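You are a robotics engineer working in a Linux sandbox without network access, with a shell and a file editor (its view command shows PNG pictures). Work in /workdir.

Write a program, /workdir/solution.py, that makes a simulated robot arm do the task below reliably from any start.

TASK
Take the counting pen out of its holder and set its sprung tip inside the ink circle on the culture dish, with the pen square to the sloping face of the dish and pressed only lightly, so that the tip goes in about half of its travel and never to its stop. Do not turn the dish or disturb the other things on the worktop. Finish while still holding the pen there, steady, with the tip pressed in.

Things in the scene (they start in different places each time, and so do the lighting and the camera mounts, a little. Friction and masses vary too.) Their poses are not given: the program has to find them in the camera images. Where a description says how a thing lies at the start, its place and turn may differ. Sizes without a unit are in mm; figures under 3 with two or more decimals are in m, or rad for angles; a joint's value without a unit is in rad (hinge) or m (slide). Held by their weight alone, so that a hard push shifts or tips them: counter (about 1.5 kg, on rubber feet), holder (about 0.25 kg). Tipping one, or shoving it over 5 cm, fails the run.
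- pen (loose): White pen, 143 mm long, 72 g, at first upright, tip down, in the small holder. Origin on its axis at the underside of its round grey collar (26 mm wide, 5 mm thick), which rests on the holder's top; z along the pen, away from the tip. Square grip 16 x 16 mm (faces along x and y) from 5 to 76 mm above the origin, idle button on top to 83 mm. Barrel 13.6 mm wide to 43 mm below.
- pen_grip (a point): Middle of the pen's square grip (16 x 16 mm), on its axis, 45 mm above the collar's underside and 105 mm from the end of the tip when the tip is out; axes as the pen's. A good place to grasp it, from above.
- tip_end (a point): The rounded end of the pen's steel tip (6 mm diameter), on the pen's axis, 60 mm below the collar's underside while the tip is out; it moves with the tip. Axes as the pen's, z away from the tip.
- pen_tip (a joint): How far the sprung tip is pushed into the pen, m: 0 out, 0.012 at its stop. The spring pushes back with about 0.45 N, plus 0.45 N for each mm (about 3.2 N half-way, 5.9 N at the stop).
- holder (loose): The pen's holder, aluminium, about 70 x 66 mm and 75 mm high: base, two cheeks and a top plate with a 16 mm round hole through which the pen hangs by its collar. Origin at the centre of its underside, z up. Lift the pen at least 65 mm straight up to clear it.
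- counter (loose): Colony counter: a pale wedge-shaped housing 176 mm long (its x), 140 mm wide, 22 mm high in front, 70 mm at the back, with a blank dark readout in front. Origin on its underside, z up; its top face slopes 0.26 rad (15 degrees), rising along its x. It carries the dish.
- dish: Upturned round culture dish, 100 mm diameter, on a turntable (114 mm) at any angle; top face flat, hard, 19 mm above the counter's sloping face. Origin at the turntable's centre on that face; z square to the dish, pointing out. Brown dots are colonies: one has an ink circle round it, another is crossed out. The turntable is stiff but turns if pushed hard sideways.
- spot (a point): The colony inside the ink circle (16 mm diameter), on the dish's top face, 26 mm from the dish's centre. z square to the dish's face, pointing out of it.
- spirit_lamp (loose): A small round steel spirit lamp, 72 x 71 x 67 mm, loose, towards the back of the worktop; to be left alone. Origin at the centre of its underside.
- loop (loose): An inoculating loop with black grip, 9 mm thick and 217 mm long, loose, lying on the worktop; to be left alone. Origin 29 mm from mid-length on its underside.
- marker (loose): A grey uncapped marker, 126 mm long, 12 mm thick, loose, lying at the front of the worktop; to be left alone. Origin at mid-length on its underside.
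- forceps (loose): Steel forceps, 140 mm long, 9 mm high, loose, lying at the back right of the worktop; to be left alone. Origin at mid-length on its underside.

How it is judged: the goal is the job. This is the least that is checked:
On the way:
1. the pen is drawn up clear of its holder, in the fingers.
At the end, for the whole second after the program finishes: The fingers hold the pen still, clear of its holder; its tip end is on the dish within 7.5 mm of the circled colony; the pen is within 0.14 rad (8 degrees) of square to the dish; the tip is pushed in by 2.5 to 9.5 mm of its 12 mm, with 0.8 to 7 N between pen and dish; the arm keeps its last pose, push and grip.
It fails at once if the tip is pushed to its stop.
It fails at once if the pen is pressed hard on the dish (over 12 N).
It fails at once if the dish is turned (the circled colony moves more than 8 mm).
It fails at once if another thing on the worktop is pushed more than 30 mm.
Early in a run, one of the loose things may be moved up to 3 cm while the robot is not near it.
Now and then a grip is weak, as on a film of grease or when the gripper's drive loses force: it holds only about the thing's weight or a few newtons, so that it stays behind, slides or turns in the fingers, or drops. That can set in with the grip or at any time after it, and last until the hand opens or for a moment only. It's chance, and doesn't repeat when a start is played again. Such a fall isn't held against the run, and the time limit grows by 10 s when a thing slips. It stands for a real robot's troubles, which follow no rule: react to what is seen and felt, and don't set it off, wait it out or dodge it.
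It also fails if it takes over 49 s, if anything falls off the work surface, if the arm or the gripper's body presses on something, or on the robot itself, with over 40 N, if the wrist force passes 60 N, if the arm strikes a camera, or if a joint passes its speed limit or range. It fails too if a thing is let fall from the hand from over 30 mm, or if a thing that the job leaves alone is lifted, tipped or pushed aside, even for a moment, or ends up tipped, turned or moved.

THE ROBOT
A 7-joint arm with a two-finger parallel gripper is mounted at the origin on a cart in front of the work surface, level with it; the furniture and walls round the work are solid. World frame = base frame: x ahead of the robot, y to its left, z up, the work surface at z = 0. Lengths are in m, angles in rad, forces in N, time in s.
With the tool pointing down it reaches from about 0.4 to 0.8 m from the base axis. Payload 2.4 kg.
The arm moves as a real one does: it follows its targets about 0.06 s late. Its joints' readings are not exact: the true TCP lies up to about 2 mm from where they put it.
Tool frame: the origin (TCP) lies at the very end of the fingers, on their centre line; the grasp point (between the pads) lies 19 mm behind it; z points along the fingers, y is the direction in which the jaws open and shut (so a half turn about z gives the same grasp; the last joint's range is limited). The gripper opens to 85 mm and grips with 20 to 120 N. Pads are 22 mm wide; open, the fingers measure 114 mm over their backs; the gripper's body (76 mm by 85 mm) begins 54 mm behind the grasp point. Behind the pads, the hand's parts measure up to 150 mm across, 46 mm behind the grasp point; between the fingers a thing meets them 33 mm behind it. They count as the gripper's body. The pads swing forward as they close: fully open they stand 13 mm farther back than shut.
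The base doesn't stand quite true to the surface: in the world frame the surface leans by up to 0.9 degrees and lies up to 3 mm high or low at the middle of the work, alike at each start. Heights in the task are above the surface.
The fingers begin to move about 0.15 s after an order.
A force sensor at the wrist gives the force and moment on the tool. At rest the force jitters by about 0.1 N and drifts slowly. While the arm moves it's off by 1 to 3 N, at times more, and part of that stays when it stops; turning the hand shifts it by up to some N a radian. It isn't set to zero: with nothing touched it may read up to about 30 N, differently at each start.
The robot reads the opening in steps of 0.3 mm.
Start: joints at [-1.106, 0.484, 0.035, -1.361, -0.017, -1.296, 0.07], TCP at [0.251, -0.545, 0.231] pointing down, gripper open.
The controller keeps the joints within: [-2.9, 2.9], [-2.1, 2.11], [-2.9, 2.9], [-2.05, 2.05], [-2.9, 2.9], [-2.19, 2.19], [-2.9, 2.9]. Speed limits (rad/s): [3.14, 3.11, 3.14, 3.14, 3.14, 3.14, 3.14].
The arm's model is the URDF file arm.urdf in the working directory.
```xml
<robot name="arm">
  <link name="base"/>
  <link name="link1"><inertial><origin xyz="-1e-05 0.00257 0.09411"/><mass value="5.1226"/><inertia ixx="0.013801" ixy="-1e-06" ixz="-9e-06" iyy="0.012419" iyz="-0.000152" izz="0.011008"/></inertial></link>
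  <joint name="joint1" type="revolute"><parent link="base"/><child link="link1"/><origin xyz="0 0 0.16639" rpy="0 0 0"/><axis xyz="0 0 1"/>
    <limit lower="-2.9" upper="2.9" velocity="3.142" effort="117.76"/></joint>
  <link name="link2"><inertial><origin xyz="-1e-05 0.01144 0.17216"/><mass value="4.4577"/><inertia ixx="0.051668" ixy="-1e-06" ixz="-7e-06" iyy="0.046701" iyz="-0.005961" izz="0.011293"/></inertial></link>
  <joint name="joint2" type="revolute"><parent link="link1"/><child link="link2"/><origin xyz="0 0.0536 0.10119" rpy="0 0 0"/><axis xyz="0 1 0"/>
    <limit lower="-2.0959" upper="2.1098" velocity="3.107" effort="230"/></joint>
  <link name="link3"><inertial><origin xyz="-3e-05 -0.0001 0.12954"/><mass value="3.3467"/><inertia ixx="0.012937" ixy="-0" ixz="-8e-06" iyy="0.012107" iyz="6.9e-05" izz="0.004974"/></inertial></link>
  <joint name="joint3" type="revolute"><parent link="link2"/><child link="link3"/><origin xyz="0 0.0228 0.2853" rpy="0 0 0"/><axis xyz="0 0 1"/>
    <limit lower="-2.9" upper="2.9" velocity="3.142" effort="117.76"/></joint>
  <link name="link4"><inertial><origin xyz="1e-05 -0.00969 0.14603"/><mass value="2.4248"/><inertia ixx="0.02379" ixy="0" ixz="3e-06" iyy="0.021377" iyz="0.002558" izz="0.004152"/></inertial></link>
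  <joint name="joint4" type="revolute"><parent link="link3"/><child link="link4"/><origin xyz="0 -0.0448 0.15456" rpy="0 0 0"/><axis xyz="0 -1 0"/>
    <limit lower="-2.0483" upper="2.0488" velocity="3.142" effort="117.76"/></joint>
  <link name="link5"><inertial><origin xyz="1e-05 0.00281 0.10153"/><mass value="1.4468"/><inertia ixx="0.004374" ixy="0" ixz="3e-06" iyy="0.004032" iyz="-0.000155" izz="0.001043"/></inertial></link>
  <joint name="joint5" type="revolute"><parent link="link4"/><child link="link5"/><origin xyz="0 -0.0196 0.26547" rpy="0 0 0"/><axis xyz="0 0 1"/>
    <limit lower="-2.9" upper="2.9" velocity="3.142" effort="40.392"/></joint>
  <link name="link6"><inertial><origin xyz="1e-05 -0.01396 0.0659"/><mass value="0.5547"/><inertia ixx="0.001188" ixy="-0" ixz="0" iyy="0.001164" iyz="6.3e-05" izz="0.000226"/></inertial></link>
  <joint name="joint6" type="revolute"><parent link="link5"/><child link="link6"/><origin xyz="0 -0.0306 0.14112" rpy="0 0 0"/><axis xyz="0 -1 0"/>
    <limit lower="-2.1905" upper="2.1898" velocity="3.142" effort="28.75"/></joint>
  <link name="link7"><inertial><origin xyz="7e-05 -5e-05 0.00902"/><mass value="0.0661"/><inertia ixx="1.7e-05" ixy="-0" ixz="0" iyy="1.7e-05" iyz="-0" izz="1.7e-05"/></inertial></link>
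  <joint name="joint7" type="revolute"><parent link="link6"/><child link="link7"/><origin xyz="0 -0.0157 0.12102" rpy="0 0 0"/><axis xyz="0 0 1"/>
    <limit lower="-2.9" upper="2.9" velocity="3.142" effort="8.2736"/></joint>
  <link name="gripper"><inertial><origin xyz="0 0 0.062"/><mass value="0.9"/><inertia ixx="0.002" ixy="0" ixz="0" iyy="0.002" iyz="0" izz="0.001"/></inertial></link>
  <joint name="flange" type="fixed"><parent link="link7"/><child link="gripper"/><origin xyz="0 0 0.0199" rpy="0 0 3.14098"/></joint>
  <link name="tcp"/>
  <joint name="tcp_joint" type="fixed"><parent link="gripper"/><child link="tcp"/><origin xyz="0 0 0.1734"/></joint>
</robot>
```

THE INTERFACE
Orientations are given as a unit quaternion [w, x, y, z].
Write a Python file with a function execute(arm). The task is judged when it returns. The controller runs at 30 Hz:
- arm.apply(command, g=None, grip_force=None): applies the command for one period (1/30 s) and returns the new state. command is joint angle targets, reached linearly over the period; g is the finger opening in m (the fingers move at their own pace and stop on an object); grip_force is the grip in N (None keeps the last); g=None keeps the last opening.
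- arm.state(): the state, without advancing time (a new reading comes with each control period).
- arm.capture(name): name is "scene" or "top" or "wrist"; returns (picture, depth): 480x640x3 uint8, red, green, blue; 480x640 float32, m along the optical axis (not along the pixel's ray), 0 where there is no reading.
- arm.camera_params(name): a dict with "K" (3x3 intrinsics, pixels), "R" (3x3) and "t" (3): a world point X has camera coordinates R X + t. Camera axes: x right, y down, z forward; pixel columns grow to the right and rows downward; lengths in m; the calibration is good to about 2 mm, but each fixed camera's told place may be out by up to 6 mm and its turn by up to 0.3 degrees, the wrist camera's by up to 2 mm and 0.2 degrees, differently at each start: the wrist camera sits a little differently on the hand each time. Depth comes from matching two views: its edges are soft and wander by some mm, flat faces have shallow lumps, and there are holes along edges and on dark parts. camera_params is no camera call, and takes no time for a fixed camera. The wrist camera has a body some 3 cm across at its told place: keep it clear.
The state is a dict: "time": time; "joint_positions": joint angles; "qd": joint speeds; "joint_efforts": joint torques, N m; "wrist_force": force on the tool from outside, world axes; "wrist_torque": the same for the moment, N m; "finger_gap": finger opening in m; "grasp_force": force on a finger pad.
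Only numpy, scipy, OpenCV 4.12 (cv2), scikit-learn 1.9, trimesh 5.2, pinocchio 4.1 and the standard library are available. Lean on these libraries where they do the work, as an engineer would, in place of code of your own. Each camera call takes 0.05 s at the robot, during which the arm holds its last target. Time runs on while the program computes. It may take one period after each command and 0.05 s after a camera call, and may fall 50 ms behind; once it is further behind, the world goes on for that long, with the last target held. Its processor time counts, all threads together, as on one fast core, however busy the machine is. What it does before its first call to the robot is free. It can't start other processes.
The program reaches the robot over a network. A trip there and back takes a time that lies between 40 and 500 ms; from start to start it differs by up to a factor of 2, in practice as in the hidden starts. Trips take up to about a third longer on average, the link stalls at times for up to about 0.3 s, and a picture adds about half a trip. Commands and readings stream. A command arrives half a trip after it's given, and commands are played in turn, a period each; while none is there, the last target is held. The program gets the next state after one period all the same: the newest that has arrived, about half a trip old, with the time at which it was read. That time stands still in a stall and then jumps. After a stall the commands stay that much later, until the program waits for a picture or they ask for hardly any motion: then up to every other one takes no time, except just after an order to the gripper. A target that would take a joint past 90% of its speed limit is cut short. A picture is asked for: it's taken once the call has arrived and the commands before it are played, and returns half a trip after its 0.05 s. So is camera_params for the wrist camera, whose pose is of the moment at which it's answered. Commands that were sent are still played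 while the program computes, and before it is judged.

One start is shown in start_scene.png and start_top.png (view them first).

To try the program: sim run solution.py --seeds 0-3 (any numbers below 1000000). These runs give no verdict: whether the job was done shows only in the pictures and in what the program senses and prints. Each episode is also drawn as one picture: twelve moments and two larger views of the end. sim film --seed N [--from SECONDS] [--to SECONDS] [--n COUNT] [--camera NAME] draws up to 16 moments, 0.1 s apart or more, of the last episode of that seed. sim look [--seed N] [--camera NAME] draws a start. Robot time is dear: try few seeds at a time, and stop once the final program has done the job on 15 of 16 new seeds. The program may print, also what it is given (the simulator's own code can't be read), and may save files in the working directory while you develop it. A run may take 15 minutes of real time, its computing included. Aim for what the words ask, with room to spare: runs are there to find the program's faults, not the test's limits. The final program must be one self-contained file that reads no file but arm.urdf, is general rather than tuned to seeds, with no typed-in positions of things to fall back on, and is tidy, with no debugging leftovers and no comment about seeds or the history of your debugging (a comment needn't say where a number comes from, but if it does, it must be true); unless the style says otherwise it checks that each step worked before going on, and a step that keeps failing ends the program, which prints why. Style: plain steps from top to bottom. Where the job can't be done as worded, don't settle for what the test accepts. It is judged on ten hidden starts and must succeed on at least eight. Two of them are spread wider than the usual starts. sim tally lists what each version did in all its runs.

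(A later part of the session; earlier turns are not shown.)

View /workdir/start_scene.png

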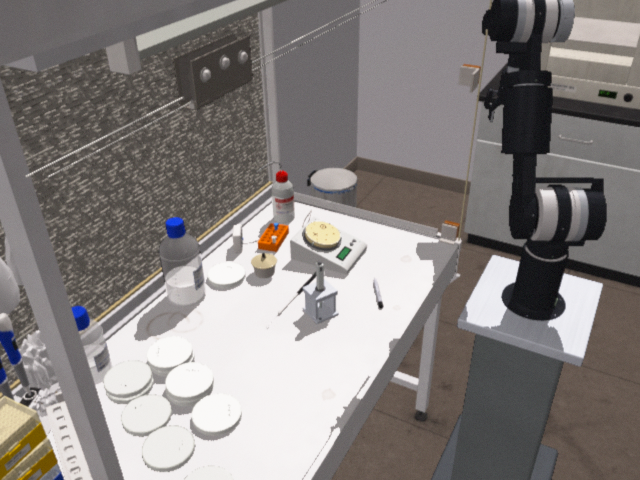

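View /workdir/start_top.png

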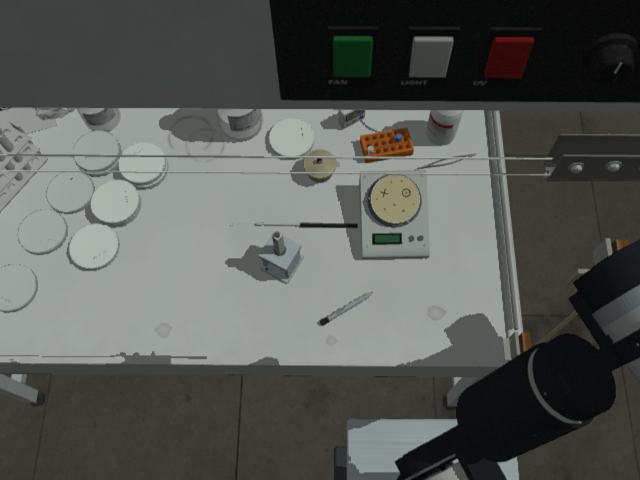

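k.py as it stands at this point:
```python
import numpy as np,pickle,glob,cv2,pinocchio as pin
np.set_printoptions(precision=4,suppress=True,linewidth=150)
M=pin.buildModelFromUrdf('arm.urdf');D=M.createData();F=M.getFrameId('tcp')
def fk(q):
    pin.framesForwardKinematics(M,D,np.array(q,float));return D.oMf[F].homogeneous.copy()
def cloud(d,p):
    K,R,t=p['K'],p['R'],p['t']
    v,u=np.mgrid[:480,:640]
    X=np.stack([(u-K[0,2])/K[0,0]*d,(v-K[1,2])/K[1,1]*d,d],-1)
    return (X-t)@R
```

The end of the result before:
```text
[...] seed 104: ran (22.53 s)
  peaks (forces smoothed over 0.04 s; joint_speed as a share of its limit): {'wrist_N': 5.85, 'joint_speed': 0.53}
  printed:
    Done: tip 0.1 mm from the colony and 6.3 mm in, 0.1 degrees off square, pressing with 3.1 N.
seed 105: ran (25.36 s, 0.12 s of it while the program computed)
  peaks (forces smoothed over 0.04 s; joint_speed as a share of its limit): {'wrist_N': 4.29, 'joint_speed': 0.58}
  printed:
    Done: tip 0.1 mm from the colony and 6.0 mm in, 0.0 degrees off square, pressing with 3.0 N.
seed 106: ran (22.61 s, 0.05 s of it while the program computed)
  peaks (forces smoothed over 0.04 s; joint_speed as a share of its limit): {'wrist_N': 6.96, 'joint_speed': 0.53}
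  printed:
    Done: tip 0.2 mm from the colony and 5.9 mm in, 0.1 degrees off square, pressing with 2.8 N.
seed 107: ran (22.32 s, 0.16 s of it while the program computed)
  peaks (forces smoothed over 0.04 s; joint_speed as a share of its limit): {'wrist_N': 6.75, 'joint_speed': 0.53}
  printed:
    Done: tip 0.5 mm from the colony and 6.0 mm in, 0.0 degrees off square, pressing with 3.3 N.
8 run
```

```bash
cd /workdir; sim run solution.py --seeds 108-115; cat solution.py
```

```text
seed 108: ran (25.57 s)
  peaks (forces smoothed over 0.04 s; joint_speed as a share of its limit): {'wrist_N': 3.56, 'joint_speed': 0.59}
  printed:
    Done: tip 0.3 mm from the colony and 6.5 mm in, 0.0 degrees off square, pressing with 3.1 N.
seed 109: ran (23.57 s, 0.47 s of it while the program computed)
  peaks (forces smoothed over 0.04 s; joint_speed as a share of its limit): {'wrist_N': 5.97, 'joint_speed': 0.53}
  printed:
    Done: tip 0.1 mm from the colony and 6.3 mm in, 0.0 degrees off square, pressing with 2.8 N.
seed 110: ran (23.53 s, 0.2 s of it while the program computed)
  peaks (forces smoothed over 0.04 s; joint_speed as a share of its limit): {'wrist_N': 4.72, 'joint_speed': 0.53}
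  printed:
    Done: tip 0.2 mm from the colony and 6.1 mm in, 0.1 degrees off square, pressing with 3.2 N.
seed 111: ran (22.68 s, 0.16 s of it while the program computed)
  peaks (forces smoothed over 0.04 s; joint_speed as a share of its limit): {'wrist_N': 5.34, 'joint_speed': 0.53}
  printed:
    Done: tip 0.1 mm from the colony and 5.9 mm in, 0.1 degrees off square, pressing with 2.9 N.
seed 112: ran (24.62 s, 0.47 s of it while the program computed)
  peaks (forces smoothed over 0.04 s; joint_speed as a share of its limit): {'wrist_N': 5.68, 'joint_speed': 0.56}
  printed:
    Done: tip 0.2 mm from the colony and 6.6 mm in, 0.1 degrees off square, pressing with 3.0 N.
seed 113: ran (24.43 s, 0.07 s of it while the program computed)
  peaks (forces smoothed over 0.04 s; joint_speed as a share of its limit): {'wrist_N': 6.31, 'joint_speed': 0.53}
  printed:
    Done: tip 0.2 mm from the colony and 6.2 mm in, 0.0 degrees off square, pressing with 3.0 N.
seed 114: ran (23.26 s, 0.1 s of it while the program computed)
  peaks (forces smoothed over 0.04 s; joint_speed as a share of its limit): {'wrist_N': 6.7, 'joint_speed': 0.53}
  printed:
    Done: tip 0.2 mm from the colony and 6.3 mm in, 0.1 degrees off square, pressing with 3.0 N.
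seed 115: ran (23.06 s, 0.12 s of it while the program computed)
  peaks (forces smoothed over 0.04 s; joint_speed as a share of its limit): {'wrist_N': 4.79, 'joint_speed': 0.53}
  printed:
    Done: tip 0.1 mm from the colony and 6.1 mm in, 0.0 degrees off square, pressing with 3.0 N.
seed 108 drawn, picture: /workdir/pics/film_44_108.png
seed 109 drawn, picture: /workdir/pics/film_44_109.png
seed 110 drawn, picture: /workdir/pics/film_44_110.png
seed 111 drawn, picture: /workdir/pics/film_44_111.png
seed 112 drawn, picture: /workdir/pics/film_44_112.png
seed 113 drawn, picture: /workdir/pics/film_44_113.png
seed 114 drawn, picture: /workdir/pics/film_44_114.png
seed 115 drawn, picture: /workdir/pics/film_44_115.png
8 run
"""Take the counting pen from its holder and press its tip lightly on the circled colony.

The fixed cameras give the rough places of the holder and the dish. The wrist camera measures
the pen, the dish's face and the ink circle, and the wrist force checks the press.
Poses are 4x4 matrices; lengths are in m.
"""
from collections import namedtuple

import cv2
import numpy as np
import pinocchio as pin
from scipy.interpolate import PchipInterpolator
from scipy.optimize import least_squares
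from scipy.spatial.transform import Rotation
from sklearn.linear_model import RANSACRegressor

cv2.setNumThreads(1)
RATE = 30
MODEL = pin.buildModelFromUrdf("arm.urdf")
DATA = MODEL.createData()
TCP = MODEL.getFrameId("tcp")
JOINT_RANGE = np.array([2.9, 2.09, 2.9, 2.045, 2.9, 2.18, 2.9]) - 0.01

# The pen, along its own z from the collar's underside
TIP = -0.060
GRIP_HEIGHT, GRIP_WIDTH = 0.045, 0.016
WEIGHT = 0.7
PRELOAD, STIFFNESS = 0.45, 450.0
PRESS = 0.006                # half of the tip's travel
PRESS_LIMIT = 4.3            # N; stops a move well before the tip's stop

HOLDER_HEIGHT = 0.075
DISH_SLOPE, DISH_RADIUS = 0.26, 0.05
RING_RADIUS, RING_OFFSET = 0.008, 0.026

# The hand
PAD_CENTRE = 0.019
OPENING, GRIP_FORCE = 0.045, 60.0
HAND_OUTLINE = np.array([[x, s * y, z] for s in (-1, 1) for x, y, z in
                         [(0.02, 0.068, -0.065), (-0.02, 0.068, -0.065), (0.038, 0.02, -0.17),
                          (-0.038, 0.02, -0.17), (0.102, 0.02, -0.14)]])
SLIP = 0.0015                # a shift of the tip in the hand that counts as a slip
LAST_RETURN = 33.0           # s; after this there is no time to go back from the dish
VIEW_HEIGHT = 0.21           # of the TCP; well above the standing pen
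LIFT = 0.11
HOVER = 0.045                # from here the ink circle is seen clear of the pen

# The hood: its clear right pane, and the part of its worktop that is searched
PANE_Y = -0.17
WORKTOP = np.array([[0.28, -0.16], [0.74, 0.66]])

View = namedtuple("View", "grey points valid camera tool")
Dish = namedtuple("Dish", "spot normal")


class Failure(Exception):
    """A step did not work."""


class Slip(Failure):
    """The grasp is poor or lost; a fresh one may work."""


# ---------------------------------------------------------------- geometry

def pose(position=(0, 0, 0), rotation=(0, 0, 0)):
    """Pose from a position and a rotation vector."""
    T = np.eye(4)
    T[:3, :3] = pin.exp3(np.array(rotation, float))
    T[:3, 3] = position
    return T


def transform(T, points):
    return np.asarray(points) @ T[:3, :3].T + T[:3, 3]


def raised(T, height):
    return pose([0, 0, height]) @ T


def tip_of(pen):
    return transform(pen, [0, 0, TIP])


def angle_between(a, b):
    return np.arctan2(np.linalg.norm(np.cross(a, b)), np.dot(a, b))


def forward(q):
    pin.framesForwardKinematics(MODEL, DATA, q)
    return DATA.oMf[TCP].homogeneous.copy()


def inverse(T, q=(0, 0.4, 0, -1.5, 0, -1.2, 0)):
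    """Joint angles for a tool pose, with joint 3 left as it is; None if out of reach."""
    q = np.array(q, float)
    for _ in range(60):
        now = forward(q)
        error = np.r_[T[:3, 3] - now[:3, 3], pin.log3(T[:3, :3] @ now[:3, :3].T)]
        if np.linalg.norm(error) < 2e-5:
            return q if (abs(q) < JOINT_RANGE).all() else None
        J = pin.computeFrameJacobian(MODEL, DATA, q, TCP, pin.LOCAL_WORLD_ALIGNED)
        J[:, 2] = 0
        step = J.T @ np.linalg.solve(J @ J.T + 1e-5 * np.eye(6), error)
        q += step * min(1, 0.4 / abs(step).max())
    return None


def smooth(duration):
    """Minimum-jerk progress from 0 to 1, one value for each control period."""
    u = np.linspace(0, 1, int(np.ceil(duration * RATE)) + 1)[1:]
    return u ** 3 * (10 - 15 * u + 6 * u ** 2)


def viewpoint(xy):
    """Tool pose from which the wrist camera sees the given place, well clear of the pane."""
    return pose([xy[0], max(xy[1], PANE_Y + 0.14), VIEW_HEIGHT], [np.pi, 0, 0])


def tool_on_pen(lean):
    """The tool's pose in the pen's frame, leaning about the jaws' axis towards the camera."""
    return pose([0, 0, GRIP_HEIGHT], [0, lean, 0]) @ pose([0, 0, -PAD_CENTRE], [np.pi, 0, 0])


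def pen_on_dish(dish, heading, height):
    """Pose of the pen square to the dish, its unpressed tip at a height above the spot."""
    axis = np.cross([0, 0, 1], dish.normal)
    tilt = axis / np.linalg.norm(axis) * angle_between([0, 0, 1], dish.normal)
    return pose(dish.spot, tilt) @ pose([0, 0, height - TIP], [0, 0, heading])


def awkwardness(tool):
    """0 for a pose that is easily reached and well clear of the pane; 100 if out of reach."""
    q = inverse(tool)
    if q is None:
        return 100.0
    clearance = transform(tool, HAND_OUTLINE)[:, 1].min() - PANE_Y
    return 100 * max(0, 0.03 - clearance) + 20 * max(0, 0.08 - (JOINT_RANGE - abs(q)).min())


def best_heading(dish, tool_in_pen):
    """Cost and value of the best turn of the pen about its axis on the dish."""
    return min((0.2 * abs(h) + awkwardness(pen_on_dish(dish, h, -PRESS) @ tool_in_pen), h)
               for h in np.linspace(-0.5, 1.75, 10))


def plan_grasp(pen, dish):
    """Choose the faces to hold, and a lean that brings a near dish within reach.

    Returns the tool's pose and the pen's pose in the tool frame.
    """
    _, lean = min((best_heading(dish, tool_on_pen(a))[0] + 2 * a, a) for a in np.linspace(0, 0.4, 5))
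    yaw = np.arctan2(pen[1, 0], pen[0, 0]) % (np.pi / 2)
    faces = [(h, pose(pen[:3, 3], [0, 0, h])) for h in yaw + np.pi / 2 * np.array([-1, 0, 1])]
    _, pen = min(faces, key=lambda f: 0.2 * abs(f[0] - 0.25) + awkwardness(f[1] @ tool_on_pen(lean)))
    return pen @ tool_on_pen(lean), np.linalg.inv(tool_on_pen(lean))


# ---------------------------------------------------------------- robot

class Robot:
    def __init__(self, arm):
        self.arm = arm
        self.state = arm.state()
        self.q = np.array(self.state["joint_positions"])
        self.held = None     # the pen's pose in the tool frame, while it is in the hand

    @property
    def tool(self):
        """The commanded tool pose."""
        return forward(self.q)

    def step(self, q, **gripper):
        self.q = q
        self.state = self.arm.apply(q, **gripper)

    def settle(self):
        """Hold the target until the readings show the arm at rest on it."""
        for _ in range(2 * RATE):
            self.step(self.q)
            if (abs(self.state["joint_positions"] - self.q).max() < 0.002
                    and abs(self.state["qd"]).max() < 0.015):
                return

    def force(self, duration=0.25):
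        readings = []
        for _ in range(int(duration * RATE)):
            self.step(self.q)
            readings.append(self.state["wrist_force"])
        return np.mean(readings, axis=0)

    def reach(self, tool, q=None):
        q = inverse(tool, self.q if q is None else q)
        if q is None:
            raise Failure(f"the tool can't reach {tool[:3, 3].round(3)}")
        return q

    def move_joints(self, goal, duration):
        start = self.q
        for s in smooth(duration):
            self.step(start + s * (goal - start))
        self.settle()

    def swing(self, tool, speed=0.3):
        """Move to a pose, straight in joint space."""
        goal = self.reach(tool)
        distance = np.linalg.norm(tool[:3, 3] - self.tool[:3, 3])
        self.move_joints(goal, 0.4 + max(distance / speed, abs(goal - self.q).max() / 1.2))

    def slide(self, tool, speed, stop=lambda force: False):
        """Move to a pose in a straight line. Returns False if stop(wrist force) cut it short."""
        start = self.tool
        shift = tool[:3, 3] - start[:3, 3]
        turn = pin.log3(start[:3, :3].T @ tool[:3, :3])
        path = [self.q]
        for s in smooth(0.3 + max(np.linalg.norm(shift) / speed, np.linalg.norm(turn) / 0.5)):
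            path.append(self.reach(pose(s * shift) @ start @ pose(rotation=s * turn), path[-1]))
        for q in path[1:]:
            self.step(q)
            if stop(self.state["wrist_force"]):
                self.move_joints(self.state["joint_positions"], 0.15)
                return False
        self.settle()
        return True

    def enter_hood(self, tool):
        """Fold up, pass in front of the right pane's edge and unfold under the sash.

        The elbow's motor is turned away from the hood while the elbow is at its highest.
        """
        via = [(-1.35, 0.38, 0, -1.48), (-1.7, 0.2, -1, -1.75), (-1.55, -0.3, -1, -2),
               (-1.15, -0.68, -0.4, -2), (0, -0.68, 0, -2), (0.2, -0.1, 0, -2)]
        via = [[a, b, c, d, 0, b - d - np.pi, 0] for a, b, c, d in via]
        goal = self.reach(tool, via[-1])
        times = np.cumsum([-0.1, 0.1, 0.55, 0.9, 0.55, 0.7, 1.05, 0.75, 1.0, 0.1])
        route = PchipInterpolator(times, [self.q, self.q, *via, goal, goal])
        for t in np.arange(0, times[-1], 1 / RATE):
            self.step(route(t))
        self.settle()

    def fingers(self, opening):
        """Order an opening and wait until the fingers have moved and stopped."""
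        self.step(self.q, g=opening, grip_force=GRIP_FORCE)
        gaps = [self.state["finger_gap"]]
        for _ in range(2 * RATE):
            self.step(self.q)
            gaps.append(self.state["finger_gap"])
            arrived = abs(gaps[-1] - opening) < 0.001
            if arrived or (abs(gaps[-1] - gaps[0]) > 0.003 and np.ptp(gaps[-6:]) < 0.0005):
                break
        return gaps[-1]

    def look(self, name="wrist"):
        """A picture with its world points; those smeared over depth edges are not valid."""
        picture, depth = self.arm.capture(name)
        camera = self.arm.camera_params(name)
        v, u = np.indices(depth.shape, dtype=np.float32)
        K = camera["K"]
        rays = np.dstack([(u - K[0, 2]) / K[0, 0], (v - K[1, 2]) / K[1, 1], np.ones_like(u)])
        points = (rays * depth[..., None] - camera["t"]) @ camera["R"]
        kernel = np.ones((3, 3), np.uint8)
        spread = cv2.dilate(depth, kernel) - cv2.erode(np.where(depth > 0, depth, 9), kernel)
        valid = (depth > 0) & (spread < 0.025 * depth)
        return View(cv2.cvtColor(picture, cv2.COLOR_RGB2GRAY), points, valid, camera,
                    forward(np.array(self.state["joint_positions"])))


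# ---------------------------------------------------------------- perception

def annulus(inner, outer, cell):
    """Kernel that averages over a ring."""
    n = int(outer / cell)
    radius = np.hypot(*np.mgrid[-n:n + 1, -n:n + 1]) * cell
    kernel = ((radius >= inner) & (radius <= outer)).astype(np.float32)
    return kernel / kernel.sum()


def survey(views):
    """Rough places (x, y) of the pen in its holder and of the dish, from their heights."""
    cell = 0.005
    points = np.vstack([view.points[view.valid] for view in views])
    edges = [np.arange(low - 0.08, high + 0.08, cell) for low, high in WORKTOP.T]
    places = np.dstack(np.meshgrid(edges[0][:-1], edges[1][:-1], indexing="ij")) + cell / 2
    inside = ((places > WORKTOP[0]) & (places < WORKTOP[1])).all(axis=2)

    def filled(low, high, inner, outer):
        band = points[(points[:, 2] > low) & (points[:, 2] < high)]
        seen = np.histogram2d(band[:, 0], band[:, 1], edges)[0] > 0
        return cv2.filter2D(seen.astype(np.float32), -1, annulus(inner, outer, cell))

    def best(score, least, what):
        score = np.where(inside, score, 0)
        if score.max() < least:
            raise Failure(f"the fixed cameras don't show the {what}")
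        return places[np.unravel_index(score.argmax(), score.shape)]

    holder = (filled(0.06, 0.09, 0, 0.03) + filled(0.105, 0.17, 0, 0.015)
              - 2 * filled(0.105, 0.25, 0.025, 0.06) - 2 * filled(0.06, 0.09, 0.055, 0.075))
    dish = filled(0.052, 0.1, 0, 0.055) - filled(0.105, 0.25, 0, 0.07)
    return best(holder, 0.3, "holder"), best(dish, 0.5, "dish")


def pen_distance(points):
    """Signed distance from the pen's surface, for points in the pen's frame."""
    x, y, z = points.T
    radial = np.hypot(x, y)
    flats = np.maximum(abs(points[:, :2]) - 0.006, 0)
    square = np.hypot(*flats.T) + np.minimum(np.maximum(abs(x), abs(y)) - 0.006, 0) - 0.002
    parts = [(square, 0.005, 0.076), (radial - 0.0055, 0.07, 0.083),
             (radial - 0.013, 0, 0.005), (radial - 0.0068, -0.043, 0)]
    distances = []
    for side, low, high in parts:
        end = np.maximum(low - z, z - high)
        distances.append(np.hypot(np.maximum(side, 0), np.maximum(end, 0))
                         + np.minimum(np.maximum(side, end), 0))
    return np.min(distances, axis=0)


def fit_pen(points, pose_of, guesses):
    """Fit the pen's shape to points, from the best of some guesses at pose_of's parameters.

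    Returns the pose and the share of the points that lie on the pen.
    """
    def residuals(parameters, count):
        some = points[::1 + len(points) // count]
        return pen_distance(transform(np.linalg.inv(pose_of(parameters)), some))

    start = min(guesses, key=lambda g: np.minimum(abs(residuals(g, 200)), 0.003).mean())
    fit = least_squares(residuals, start, args=(1500,), loss="cauchy", f_scale=0.0006,
                        x_scale="jac", max_nfev=25)
    return pose_of(fit.x), np.mean(abs(fit.fun) < 0.001)


def find_standing_pen(view, xy):
    """Pose of the pen that stands in its holder near xy, or None."""
    points = view.points[view.valid]
    points = points[(np.linalg.norm(points[:, :2] - xy, axis=1) < 0.07) & (points[:, 2] < 0.175)]
    upper = points[points[:, 2] > 0.12]
    if len(upper) < 150:
        return None
    centre = np.median(upper[:, :2], axis=0)
    radius = np.linalg.norm(points[:, :2] - centre, axis=1)
    plate = points[(radius < 0.03) & (abs(points[:, 2] - HOLDER_HEIGHT) < 0.012), 2]
    if len(plate) < 150:
        return None
    z = np.median(plate)
    guesses = [[*(centre - back * view.tool[:2, 0]), z, yaw] for back in (0, 0.003, 0.006)
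               for yaw in np.arange(0, np.pi / 2, 0.2)]
    pen, share = fit_pen(points[(radius < 0.02) & (points[:, 2] > z + 0.003)],
                         lambda p: pose(p[:3], [0, 0, p[3]]), guesses)
    return pen if share > 0.6 and abs(pen[2, 3] - z) < 0.003 else None


def find_held_pen(view, before):
    """Pose of the pen in the tool frame, or None. Between the pads it can slide and swing."""
    points = view.points[view.valid & (view.points[..., 2] > HOLDER_HEIGHT + 0.005)]
    points = transform(np.linalg.inv(view.tool), points)
    x, y, z = points.T
    points = points[(abs(y - before[1, 3]) < 0.005) & (abs(x) < 0.045) & (z > -0.07) & (z < 0.055)]
    if len(points) < 300:
        return None

    # The flat that faces the camera gives the pen's axis; its place along that is searched for.
    flat = RANSACRegressor(residual_threshold=0.0007, max_trials=30, random_state=0)
    line = flat.fit(points[::4, 2:], points[::4, 0]).estimator_
    axis = (pose([line.intercept_, before[1, 3], 0], [0, np.arctan(line.coef_[0]), 0])
            @ pose([-GRIP_WIDTH / 2, 0, 0], [np.pi, 0, 0]))
    guesses = [[0, 0, -along, 0] for along in np.arange(0.003, 0.085, 0.0015)]
    pen, share = fit_pen(points, lambda p: axis @ pose(rotation=[0, p[3], 0]) @ pose(p[:3]), guesses)
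    return pen if share > 0.6 else None


def find_face(view, xy):
    """A frame on the dish's face near xy, z pointing out of it; or None."""
    points = view.points[::3, ::3][view.valid[::3, ::3]]
    points = points[np.linalg.norm(points[:, :2] - xy, axis=1) < 0.09]
    high = points[(points[:, 2] > 0.05) & (points[:, 2] < 0.1)]
    if len(high) < 500:
        return None
    high = high[high[:, 2] > np.percentile(high[:, 2], 97) - 0.015]     # above the counter's back
    ransac = RANSACRegressor(residual_threshold=0.001, max_trials=30, random_state=0)
    ransac.fit(high[:, :2], high[:, 2])
    face = points[abs(ransac.predict(points[:, :2]) - points[:, 2]) < 0.0012]
    face = face[np.linalg.norm(face[:, :2] - np.median(face[:, :2], axis=0), axis=1) < DISH_RADIUS]
    centre = face.mean(axis=0)
    normal = np.linalg.svd(face - centre, full_matrices=False)[2][2]
    normal *= np.sign(normal[2])
    if abs(angle_between(normal, [0, 0, 1]) - DISH_SLOPE) > 0.05:
        return None
    return pose(centre, Rotation.align_vectors([normal], [[0, 0, 1]])[0].as_rotvec())


def find_dish(view, xy):
    """The circled colony and the normal of the dish near xy, or None."""
    face = find_face(view, xy)
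    if face is None:
        return None

    # Resample the picture square to the face.
    cell, size = 0.0005, 320
    to_world = face[:3, [0, 1, 3]] @ [[cell, 0, -cell * size / 2], [0, cell, -cell * size / 2], [0, 0, 1]]
    K, R, t = (view.camera[key] for key in "KRt")
    to_picture = K @ (R @ to_world + np.outer(t, [0, 0, 1]))

    def resample(picture):
        return cv2.warpPerspective(picture.astype(np.float32), to_picture, (size, size),
                                   flags=cv2.INTER_LINEAR | cv2.WARP_INVERSE_MAP)

    on_face = resample(view.valid & (abs((view.points - face[:3, 3]) @ face[:3, 2]) < 0.002)) > 0.5
    on_face = cv2.morphologyEx(on_face.astype(np.uint8), cv2.MORPH_CLOSE, np.ones((9, 9)))
    outline = max(cv2.findContours(on_face, cv2.RETR_EXTERNAL, cv2.CHAIN_APPROX_NONE)[0],
                  key=cv2.contourArea)
    middle, radius = cv2.minEnclosingCircle(outline)
    if abs(radius * cell - DISH_RADIUS) > 0.006:
        return None

    # Ink is a thin line darker than its surroundings, in light or in shadow.
    grey = resample(view.grey) + 1
    ink = 1 - grey / cv2.morphologyEx(grey, cv2.MORPH_CLOSE, np.ones((7, 7)))
    ink = np.minimum(ink / 0.3, 1) * on_face
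    score = cv2.filter2D(ink, -1, annulus(RING_RADIUS - 0.0006, RING_RADIUS + 0.0006, cell))
    rows, columns = np.indices(score.shape)
    score[abs(np.hypot(columns - middle[0], rows - middle[1]) * cell - RING_OFFSET) > 0.006] = 0
    _, best, _, (column, row) = cv2.minMaxLoc(cv2.GaussianBlur(score, (5, 5), 1))
    return Dish(to_world @ [column, row, 1], face[:3, 2]) if best > 0.35 else None


# ---------------------------------------------------------------- steps

def look_for(robot, find, hint, what):
    """Look with the wrist camera until find(view, hint) gives a result."""
    for _ in range(3):
        found = find(robot.look(), hint)
        if found is not None:
            return found
    raise Failure(f"the wrist camera doesn't show {what}")


def check_hand(robot):
    """Measure the pen's pose in the hand afresh. Returns how far its tip has slipped."""
    before = robot.held
    for _ in range(4):
        now = find_held_pen(robot.look(), before)
        robot.step(robot.q)
        if robot.state["finger_gap"] < GRIP_WIDTH / 2:
            robot.held = None
            raise Slip("the pen has left the fingers")
        if now is not None:
            robot.held = now
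            return np.linalg.norm(tip_of(now) - tip_of(before))
    raise Failure("the wrist camera doesn't show the pen between the fingers")


def gripping(robot):
    return robot.state["grasp_force"] > GRIP_FORCE / 4


def pushed(robot, limit):
    """A stop rule: the wrist force has changed by more than the limit."""
    zero = robot.force(0.1)
    return lambda force: np.linalg.norm(force - zero) > limit


def grasp_pen(robot, pen, dish):
    """Close the fingers on the standing pen. Returns its seat: its pose as they hold it there."""
    grasp, expected = plan_grasp(pen, dish)
    robot.step(robot.q, g=OPENING)
    robot.swing(raised(grasp, 0.08))
    if not robot.slide(grasp, 0.08, pushed(robot, 8)):
        raise Slip("the hand met something on its way down")
    if abs(robot.fingers(0) - GRIP_WIDTH) > 0.002:
        raise Slip("the fingers didn't close on the flats of the grip")
    robot.held = expected
    check_hand(robot)
    return robot.tool @ robot.held


def draw_pen(robot):
    """Lift the pen straight out, first trying the grip while the barrel is still in the hole."""
    grasp = robot.tool
    for height in (0.025, LIFT):
        robot.slide(raised(grasp, height), 0.09)
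        if check_hand(robot) > SLIP or not gripping(robot):
            raise Slip("the grip is weak")


def press_pen(robot, dish):
    """Carry the pen to the dish and lower it in stages, measuring it before each one."""
    _, heading = best_heading(dish, np.linalg.inv(robot.held))
    robot.swing(pen_on_dish(dish, heading, HOVER) @ np.linalg.inv(robot.held), 0.25)
    dish = look_for(robot, find_dish, dish.spot[:2], "the ink circle")
    zero = robot.force(0.1)
    slips = 0
    for _ in range(16):
        slip = check_hand(robot)
        force = robot.force()
        pen = forward(robot.state["joint_positions"]) @ robot.held
        height = (tip_of(pen) - dish.spot) @ dish.normal
        aside = np.linalg.norm(np.cross(tip_of(pen) - dish.spot, dish.normal))
        tilt = angle_between(pen[:3, 2], dish.normal)
        if slip > SLIP:
            slips += 1
            print(f"At {robot.state['time']:.1f} s: the pen has slipped {slip * 1e3:.0f} mm.")
        keeps_slipping = slip > SLIP and slips > 1
        may_return = robot.state["time"] < LAST_RETURN

        if height > 0.0015:
            # In the air: zero the force, and aim for the next stage.
            if may_return and (keeps_slipping or not gripping(robot)):
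                raise Slip("the grip is weak")
            zero, push = force, 0.0
            stage = 0.015 if height > 0.02 else 0.003 if max(height, 2 * aside) > 0.005 else -PRESS / 2
            goal = pen_on_dish(dish, heading, stage)
        else:
            # On the dish: the camera and the spring's force each tell how far the tip is in.
            push = (force - zero) @ dish.normal
            seen, felt = -height, (push - PRELOAD) / STIFFNESS
            short = PRESS - (seen + felt) / 2
            # A grip too weak to carry the pen back is pressed on until the collar meets the pads.
            if may_return and keeps_slipping and push > 2.7 * WEIGHT:
                raise Slip("the grip gives way under the spring")
            if aside > 0.004 or abs(seen - felt) > 0.004:
                goal = pose((0.004 + max(seen, felt)) * dish.normal) @ pen
            elif tilt > 0.05:
                goal = pen_on_dish(Dish(tip_of(pen) + seen * dish.normal, dish.normal), heading, height)
            elif abs(short) > 0.001 or slip > SLIP:
                goal = pose(-short * dish.normal) @ pen
            else:
                print(f"Done: tip {aside * 1e3:.1f} mm from the colony and {seen * 1e3:.1f} mm in, "
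                      f"{np.degrees(tilt):.1f} degrees off square, pressing with {push:.1f} N.")
                return
        robot.slide(goal @ np.linalg.inv(robot.held), np.clip(1.5 * height, 0.012, 0.05),
                    lambda f: (f - zero) @ dish.normal > max(PRESS_LIMIT, push + 0.7))
    raise Failure("the tip wouldn't settle at half its travel in the circle")


def put_back(robot, seat):
    """Stand the pen in its holder again, if it is still in the hand, and let go."""
    try:
        if robot.held is not None:
            pen = robot.tool @ robot.held
            if np.linalg.norm(pen[:2, 3] - seat[:2, 3]) > 0.02:
                robot.slide(raised(robot.tool, max(0, seat[2, 3] + LIFT - pen[2, 3])), 0.09)
                robot.swing(raised(seat, LIFT) @ np.linalg.inv(robot.held), 0.25)
                check_hand(robot)
            if (robot.tool @ robot.held)[2, 3] > seat[2, 3] - TIP:
                robot.slide(raised(seat, 0.005 - TIP) @ np.linalg.inv(robot.held), 0.09)
                check_hand(robot)
            robot.slide(seat @ np.linalg.inv(robot.held), 0.04, pushed(robot, 4))
            check_hand(robot)
            if (robot.tool @ robot.held)[2, 3] > seat[2, 3] + 0.02:
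                raise Failure("the pen won't go back into its holder")
    except Slip as why:
        print(f"At {robot.state['time']:.1f} s: {why}.")
    robot.fingers(OPENING)
    robot.held = None
    robot.slide(raised(robot.tool, max(0, VIEW_HEIGHT - robot.tool[2, 3])), 0.15)


def execute(arm):
    robot = Robot(arm)
    try:
        holder_xy, dish_xy = survey([robot.look("top"), robot.look("scene")])
        robot.enter_hood(viewpoint(dish_xy))
        dish = look_for(robot, find_dish, dish_xy, "the ink circle")
        for _ in range(3):
            if np.linalg.norm(robot.tool[:2, 3] - holder_xy) > 0.02:
                robot.swing(viewpoint(holder_xy))
            seat = look_for(robot, find_standing_pen, holder_xy, "the pen in its holder")
            holder_xy = seat[:2, 3]
            try:
                seat = grasp_pen(robot, seat, dish)
                draw_pen(robot)
                press_pen(robot, dish)
                return
            except Slip as why:
                print(f"At {robot.state['time']:.1f} s: {why}.")
                put_back(robot, seat)
        raise Failure("three grasps on the pen didn't hold")
    except Failure as why:
        print(f"Stopped: {why}.")
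```

```bash
cd /workdir; python - <<'E'
import cv2,glob,numpy as np
L=[]
for s in range(100,116):
    a=cv2.imread(sorted(glob.glob('pics/film_*_%d.png'%s))[-1])
    w=a[675+60:675+360,160:450];t=cv2.resize(a[675+90:675+390,700:1100],(290,218))
    L.append(np.vstack([w,t]))
cv2.imwrite('pics/a.png',cv2.resize(np.vstack([np.hstack(L[:8]),np.hstack(L[8:])]),None,fx=.85,fy=.85))
E
cat > wide.py <<'E'
from k import *
import solution as S
rng=np.random.default_rng(1)
def elbow(q):
    fk(q);E=D.oMi[4];return E.act(np.array([0,.13,0]))
def env(Q):
    e=np.array([elbow(q) for q in Q]);return [round(e[e[:,0]>x,2].max(),3) if (e[:,0]>x).any() else 0 for x in(.12,.14,.16,.18,.2)]
print('tested',env([s['joint_positions'] for f in glob.glob('d/r_*') for q,s in pickle.load(open(f,'rb'))['log'][200::3]]))
bad=0;Q=[];cl=[];low=[]
for i in range(400):
    d=np.array([rng.uniform(.43,.66),rng.uniform(-.08,.52)]);p=np.array([rng.uniform(.38,.68),rng.uniform(-.115,.5)])
    if np.linalg.norm(d-p)<.15 or max(np.linalg.norm(d),np.linalg.norm(p))>.79: continue
    y=rng.uniform(-.5,.5);n=np.array([-np.sin(.26)*np.cos(y),-np.sin(.26)*np.sin(y),np.cos(.26)]);a=rng.uniform(0,7)
    dish=S.Dish(np.r_[d+.026*np.array([np.cos(a),np.sin(a)]),.073+.007*np.cos(a-y)],n);pen=S.pose([*p,.076],[0,0,rng.uniform(0,7)])
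    g,h=S.plan_grasp(pen,dish);hi=np.linalg.inv(h);_,hd=S.best_heading(dish,hi)
    Ts=[S.viewpoint(d),S.viewpoint(p),S.raised(g,.08),g,S.raised(g,S.LIFT),S.pen_on_dish(dish,hd,S.HOVER)@hi,S.pen_on_dish(dish,hd,-.006)@hi]
    qs=[np.array([.2,-.1,0,-2,0,-1.24,0])]
    for T in Ts:
        q=S.inverse(T,qs[-1])
        if q is None: bad+=1;print('unreach',len(qs),d,p,y);break
        qs.append(q)
    else:
        P=[a+(b-a)*u for a,b in zip(qs,qs[1:]) for u in np.linspace(0,1,8)];Q+=P
        cl.append(min(S.transform(fk(q),S.HAND_OUTLINE)[:,1].min() for q in P)-S.PANE_Y)
        low.append(min(S.tip_of(fk(q)@h)[2] for q in P[40:48]))
print(len(cl),'bad',bad,'wide',env(Q),'pane',np.sort(cl)[:8],'tip',min(low))
E
python wide.py; sim tally
```

View /workdir/pics/a.png

```text
tested [np.float64(0.697), np.float64(0.692), np.float64(0.68), np.float64(0.677), np.float64(0.669)]
unreach 4 [0.4781 0.463 ] [0.385  0.0717] 0.4990258823239375
unreach 4 [0.5894 0.0182] [ 0.3872 -0.0747] 0.46446134016035734
unreach 4 [0.5104 0.3731] [ 0.3996 -0.0128] -0.22286666512801
unreach 4 [ 0.5645 -0.0408] [0.3957 0.015 ] -0.362177224151367
unreach 4 [0.4691 0.2883] [ 0.3916 -0.0586] -0.29000399498827545
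unreach 4 [0.5991 0.1247] [ 0.3917 -0.0328] 0.30600029722770017
unreach 4 [0.6421 0.1689] [ 0.3902 -0.0037] -0.21221771861394123
unreach 4 [0.5551 0.3151] [ 0.4145 -0.0373] 0.47552749041595743
unreach 4 [0.5725 0.1864] [0.3988 0.1135] 0.36398314976117196
unreach 4 [0.4822 0.2821] [ 0.4123 -0.0151] 0.19612784097382474
unreach 4 [0.6025 0.3886] [ 0.3853 -0.0153] -0.3981808561071254
unreach 4 [0.6186 0.4513] [0.406  0.0431] -0.19513913133738214
unreach 4 [0.6111 0.0483] [0.4111 0.0831] 0.26098489683811854
unreach 4 [0.651  0.3605] [ 0.4019 -0.0318] -0.35447620543617475
235 bad 14 wide [np.float64(0.696), np.float64(0.692), np.float64(0.685), np.float64(0.678), np.float64(0.669)] pane [-0.0055 -0.0041  0.0035  0.0086  0.0121  0.0124  0.0146  0.0169] tip 0.10948791809769992
versions 1-4: 8 runs
version 5, probe3.py: 1 runs, on seeds 0; peak wrist force 1 N, highest fall 0 mm, largest shift of a thing to be left alone 0 mm
version 6, probe1.py: 1 runs, on seeds 0; peak wrist force 4 N, highest fall 0 mm, largest shift of a thing to be left alone 0 mm
version 7, probe1.py: 2 runs, on seeds 1-2; peak wrist force 8 N, highest fall 0 mm, largest shift of a thing to be left alone 0 mm
version 8, dev.py: 2 runs, on seeds 2,10; peak wrist force 7 N, highest fall 0 mm, largest shift of a thing to be left alone 0 mm
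version 9, dev.py: 8 runs, on seeds 11,15,20,26-27,29,33,38; peak wrist force 5 N, highest fall 0 mm, largest shift of a thing to be left alone 0 mm
version 10, dev1.py: 1 runs, on seeds 38; peak wrist force 6 N, highest fall 0 mm, largest shift of a thing to be left alone 0 mm
version 11, dev2.py: 1 runs, on seeds 10; peak wrist force 6 N, highest fall 0 mm, largest shift of a thing to be left alone 0 mm
version 12, dev1.py: 1 runs, on seeds 20; peak wrist force 5 N, highest fall 8 mm, largest shift of a thing to be left alone 0 mm
version 13, dev2.py: 1 runs, on seeds 11; peak wrist force 5 N, highest fall 630 mm, largest shift of a thing to be left alone 0 mm
version 14, dev2.py: 1 runs, on seeds 11; peak wrist force 4 N, highest fall 30 mm, largest shift of a thing to be left alone 0 mm
version 15, dev1.py: 1 runs, on seeds 20; peak wrist force 5 N, highest fall 0 mm, largest shift of a thing to be left alone 0 mm
version 16, solution.py as it stands: 16 runs, on seeds 100-115; peak wrist force 7 N, highest fall 0 mm, largest shift of a thing to be left alone 0 mm
```

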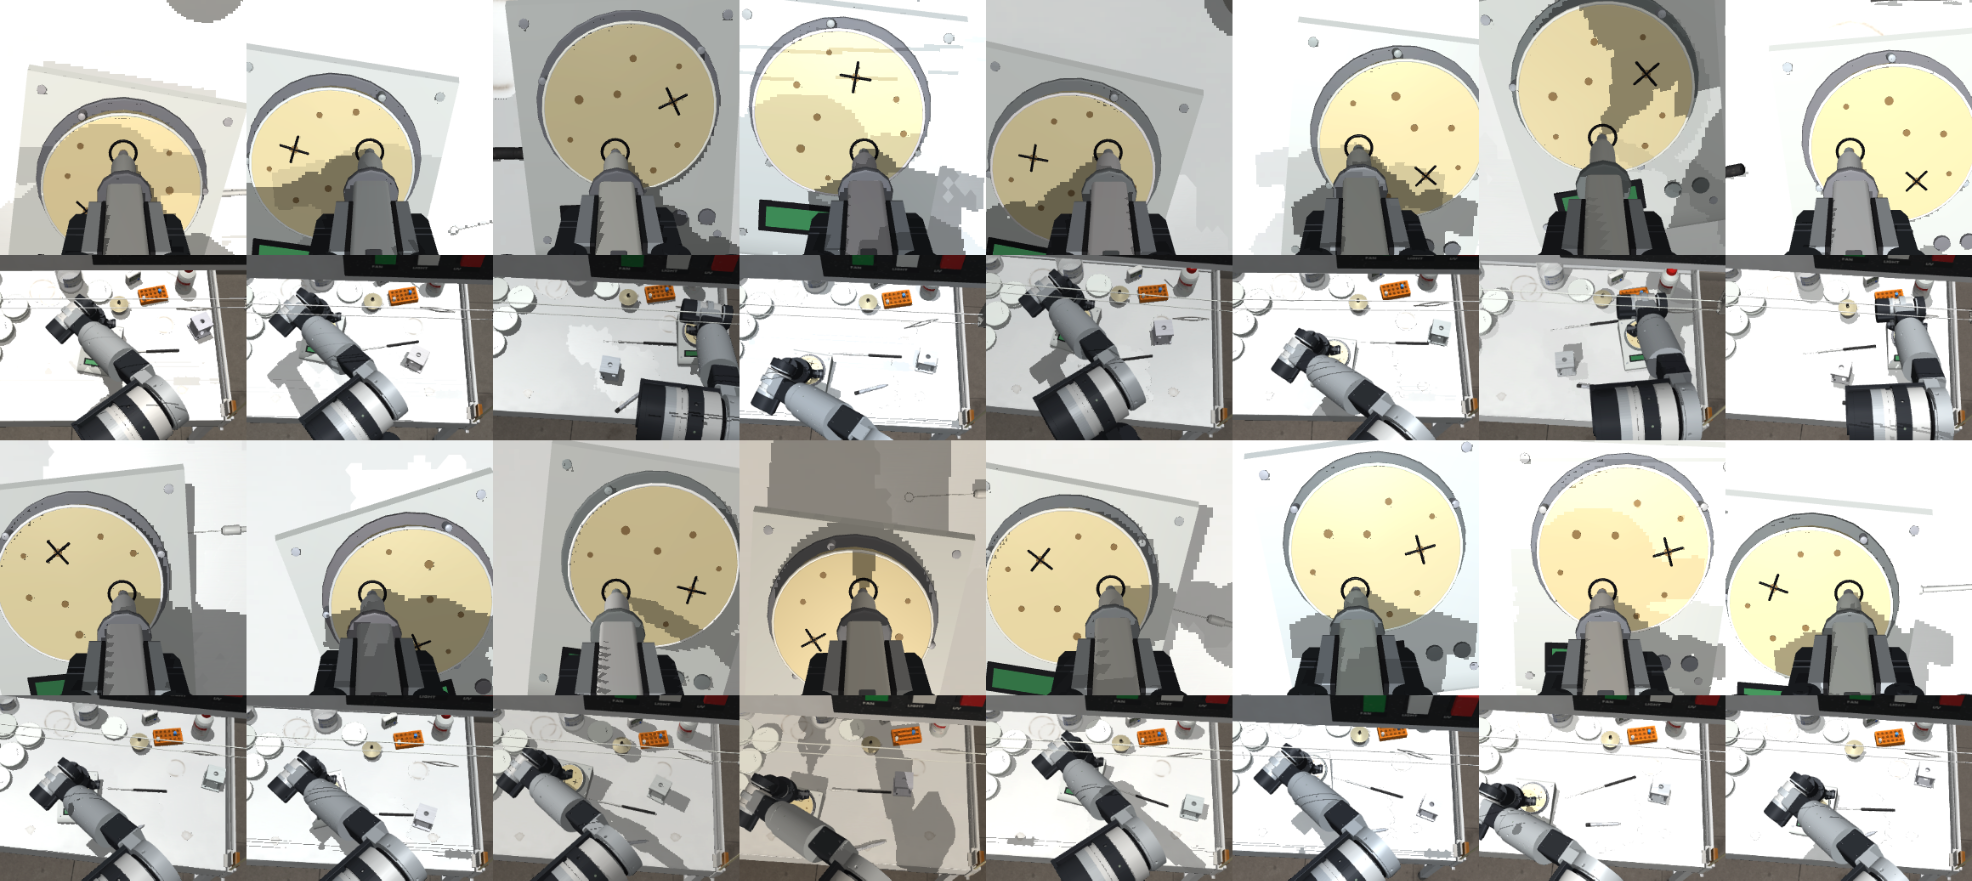

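```bash
cd /workdir; rm -rf d __pycache__ looks.txt; ls *.py | grep -vx solution.py | xargs rm; ls; sim tally | tail -1
```

```text
arm.urdf
pics
solution.py
start_scene.png
start_top.png
version 16, solution.py as it stands: 16 runs, on seeds 100-115; peak wrist force 7 N, highest fall 0 mm, largest shift of a thing to be left alone 0 mm
```

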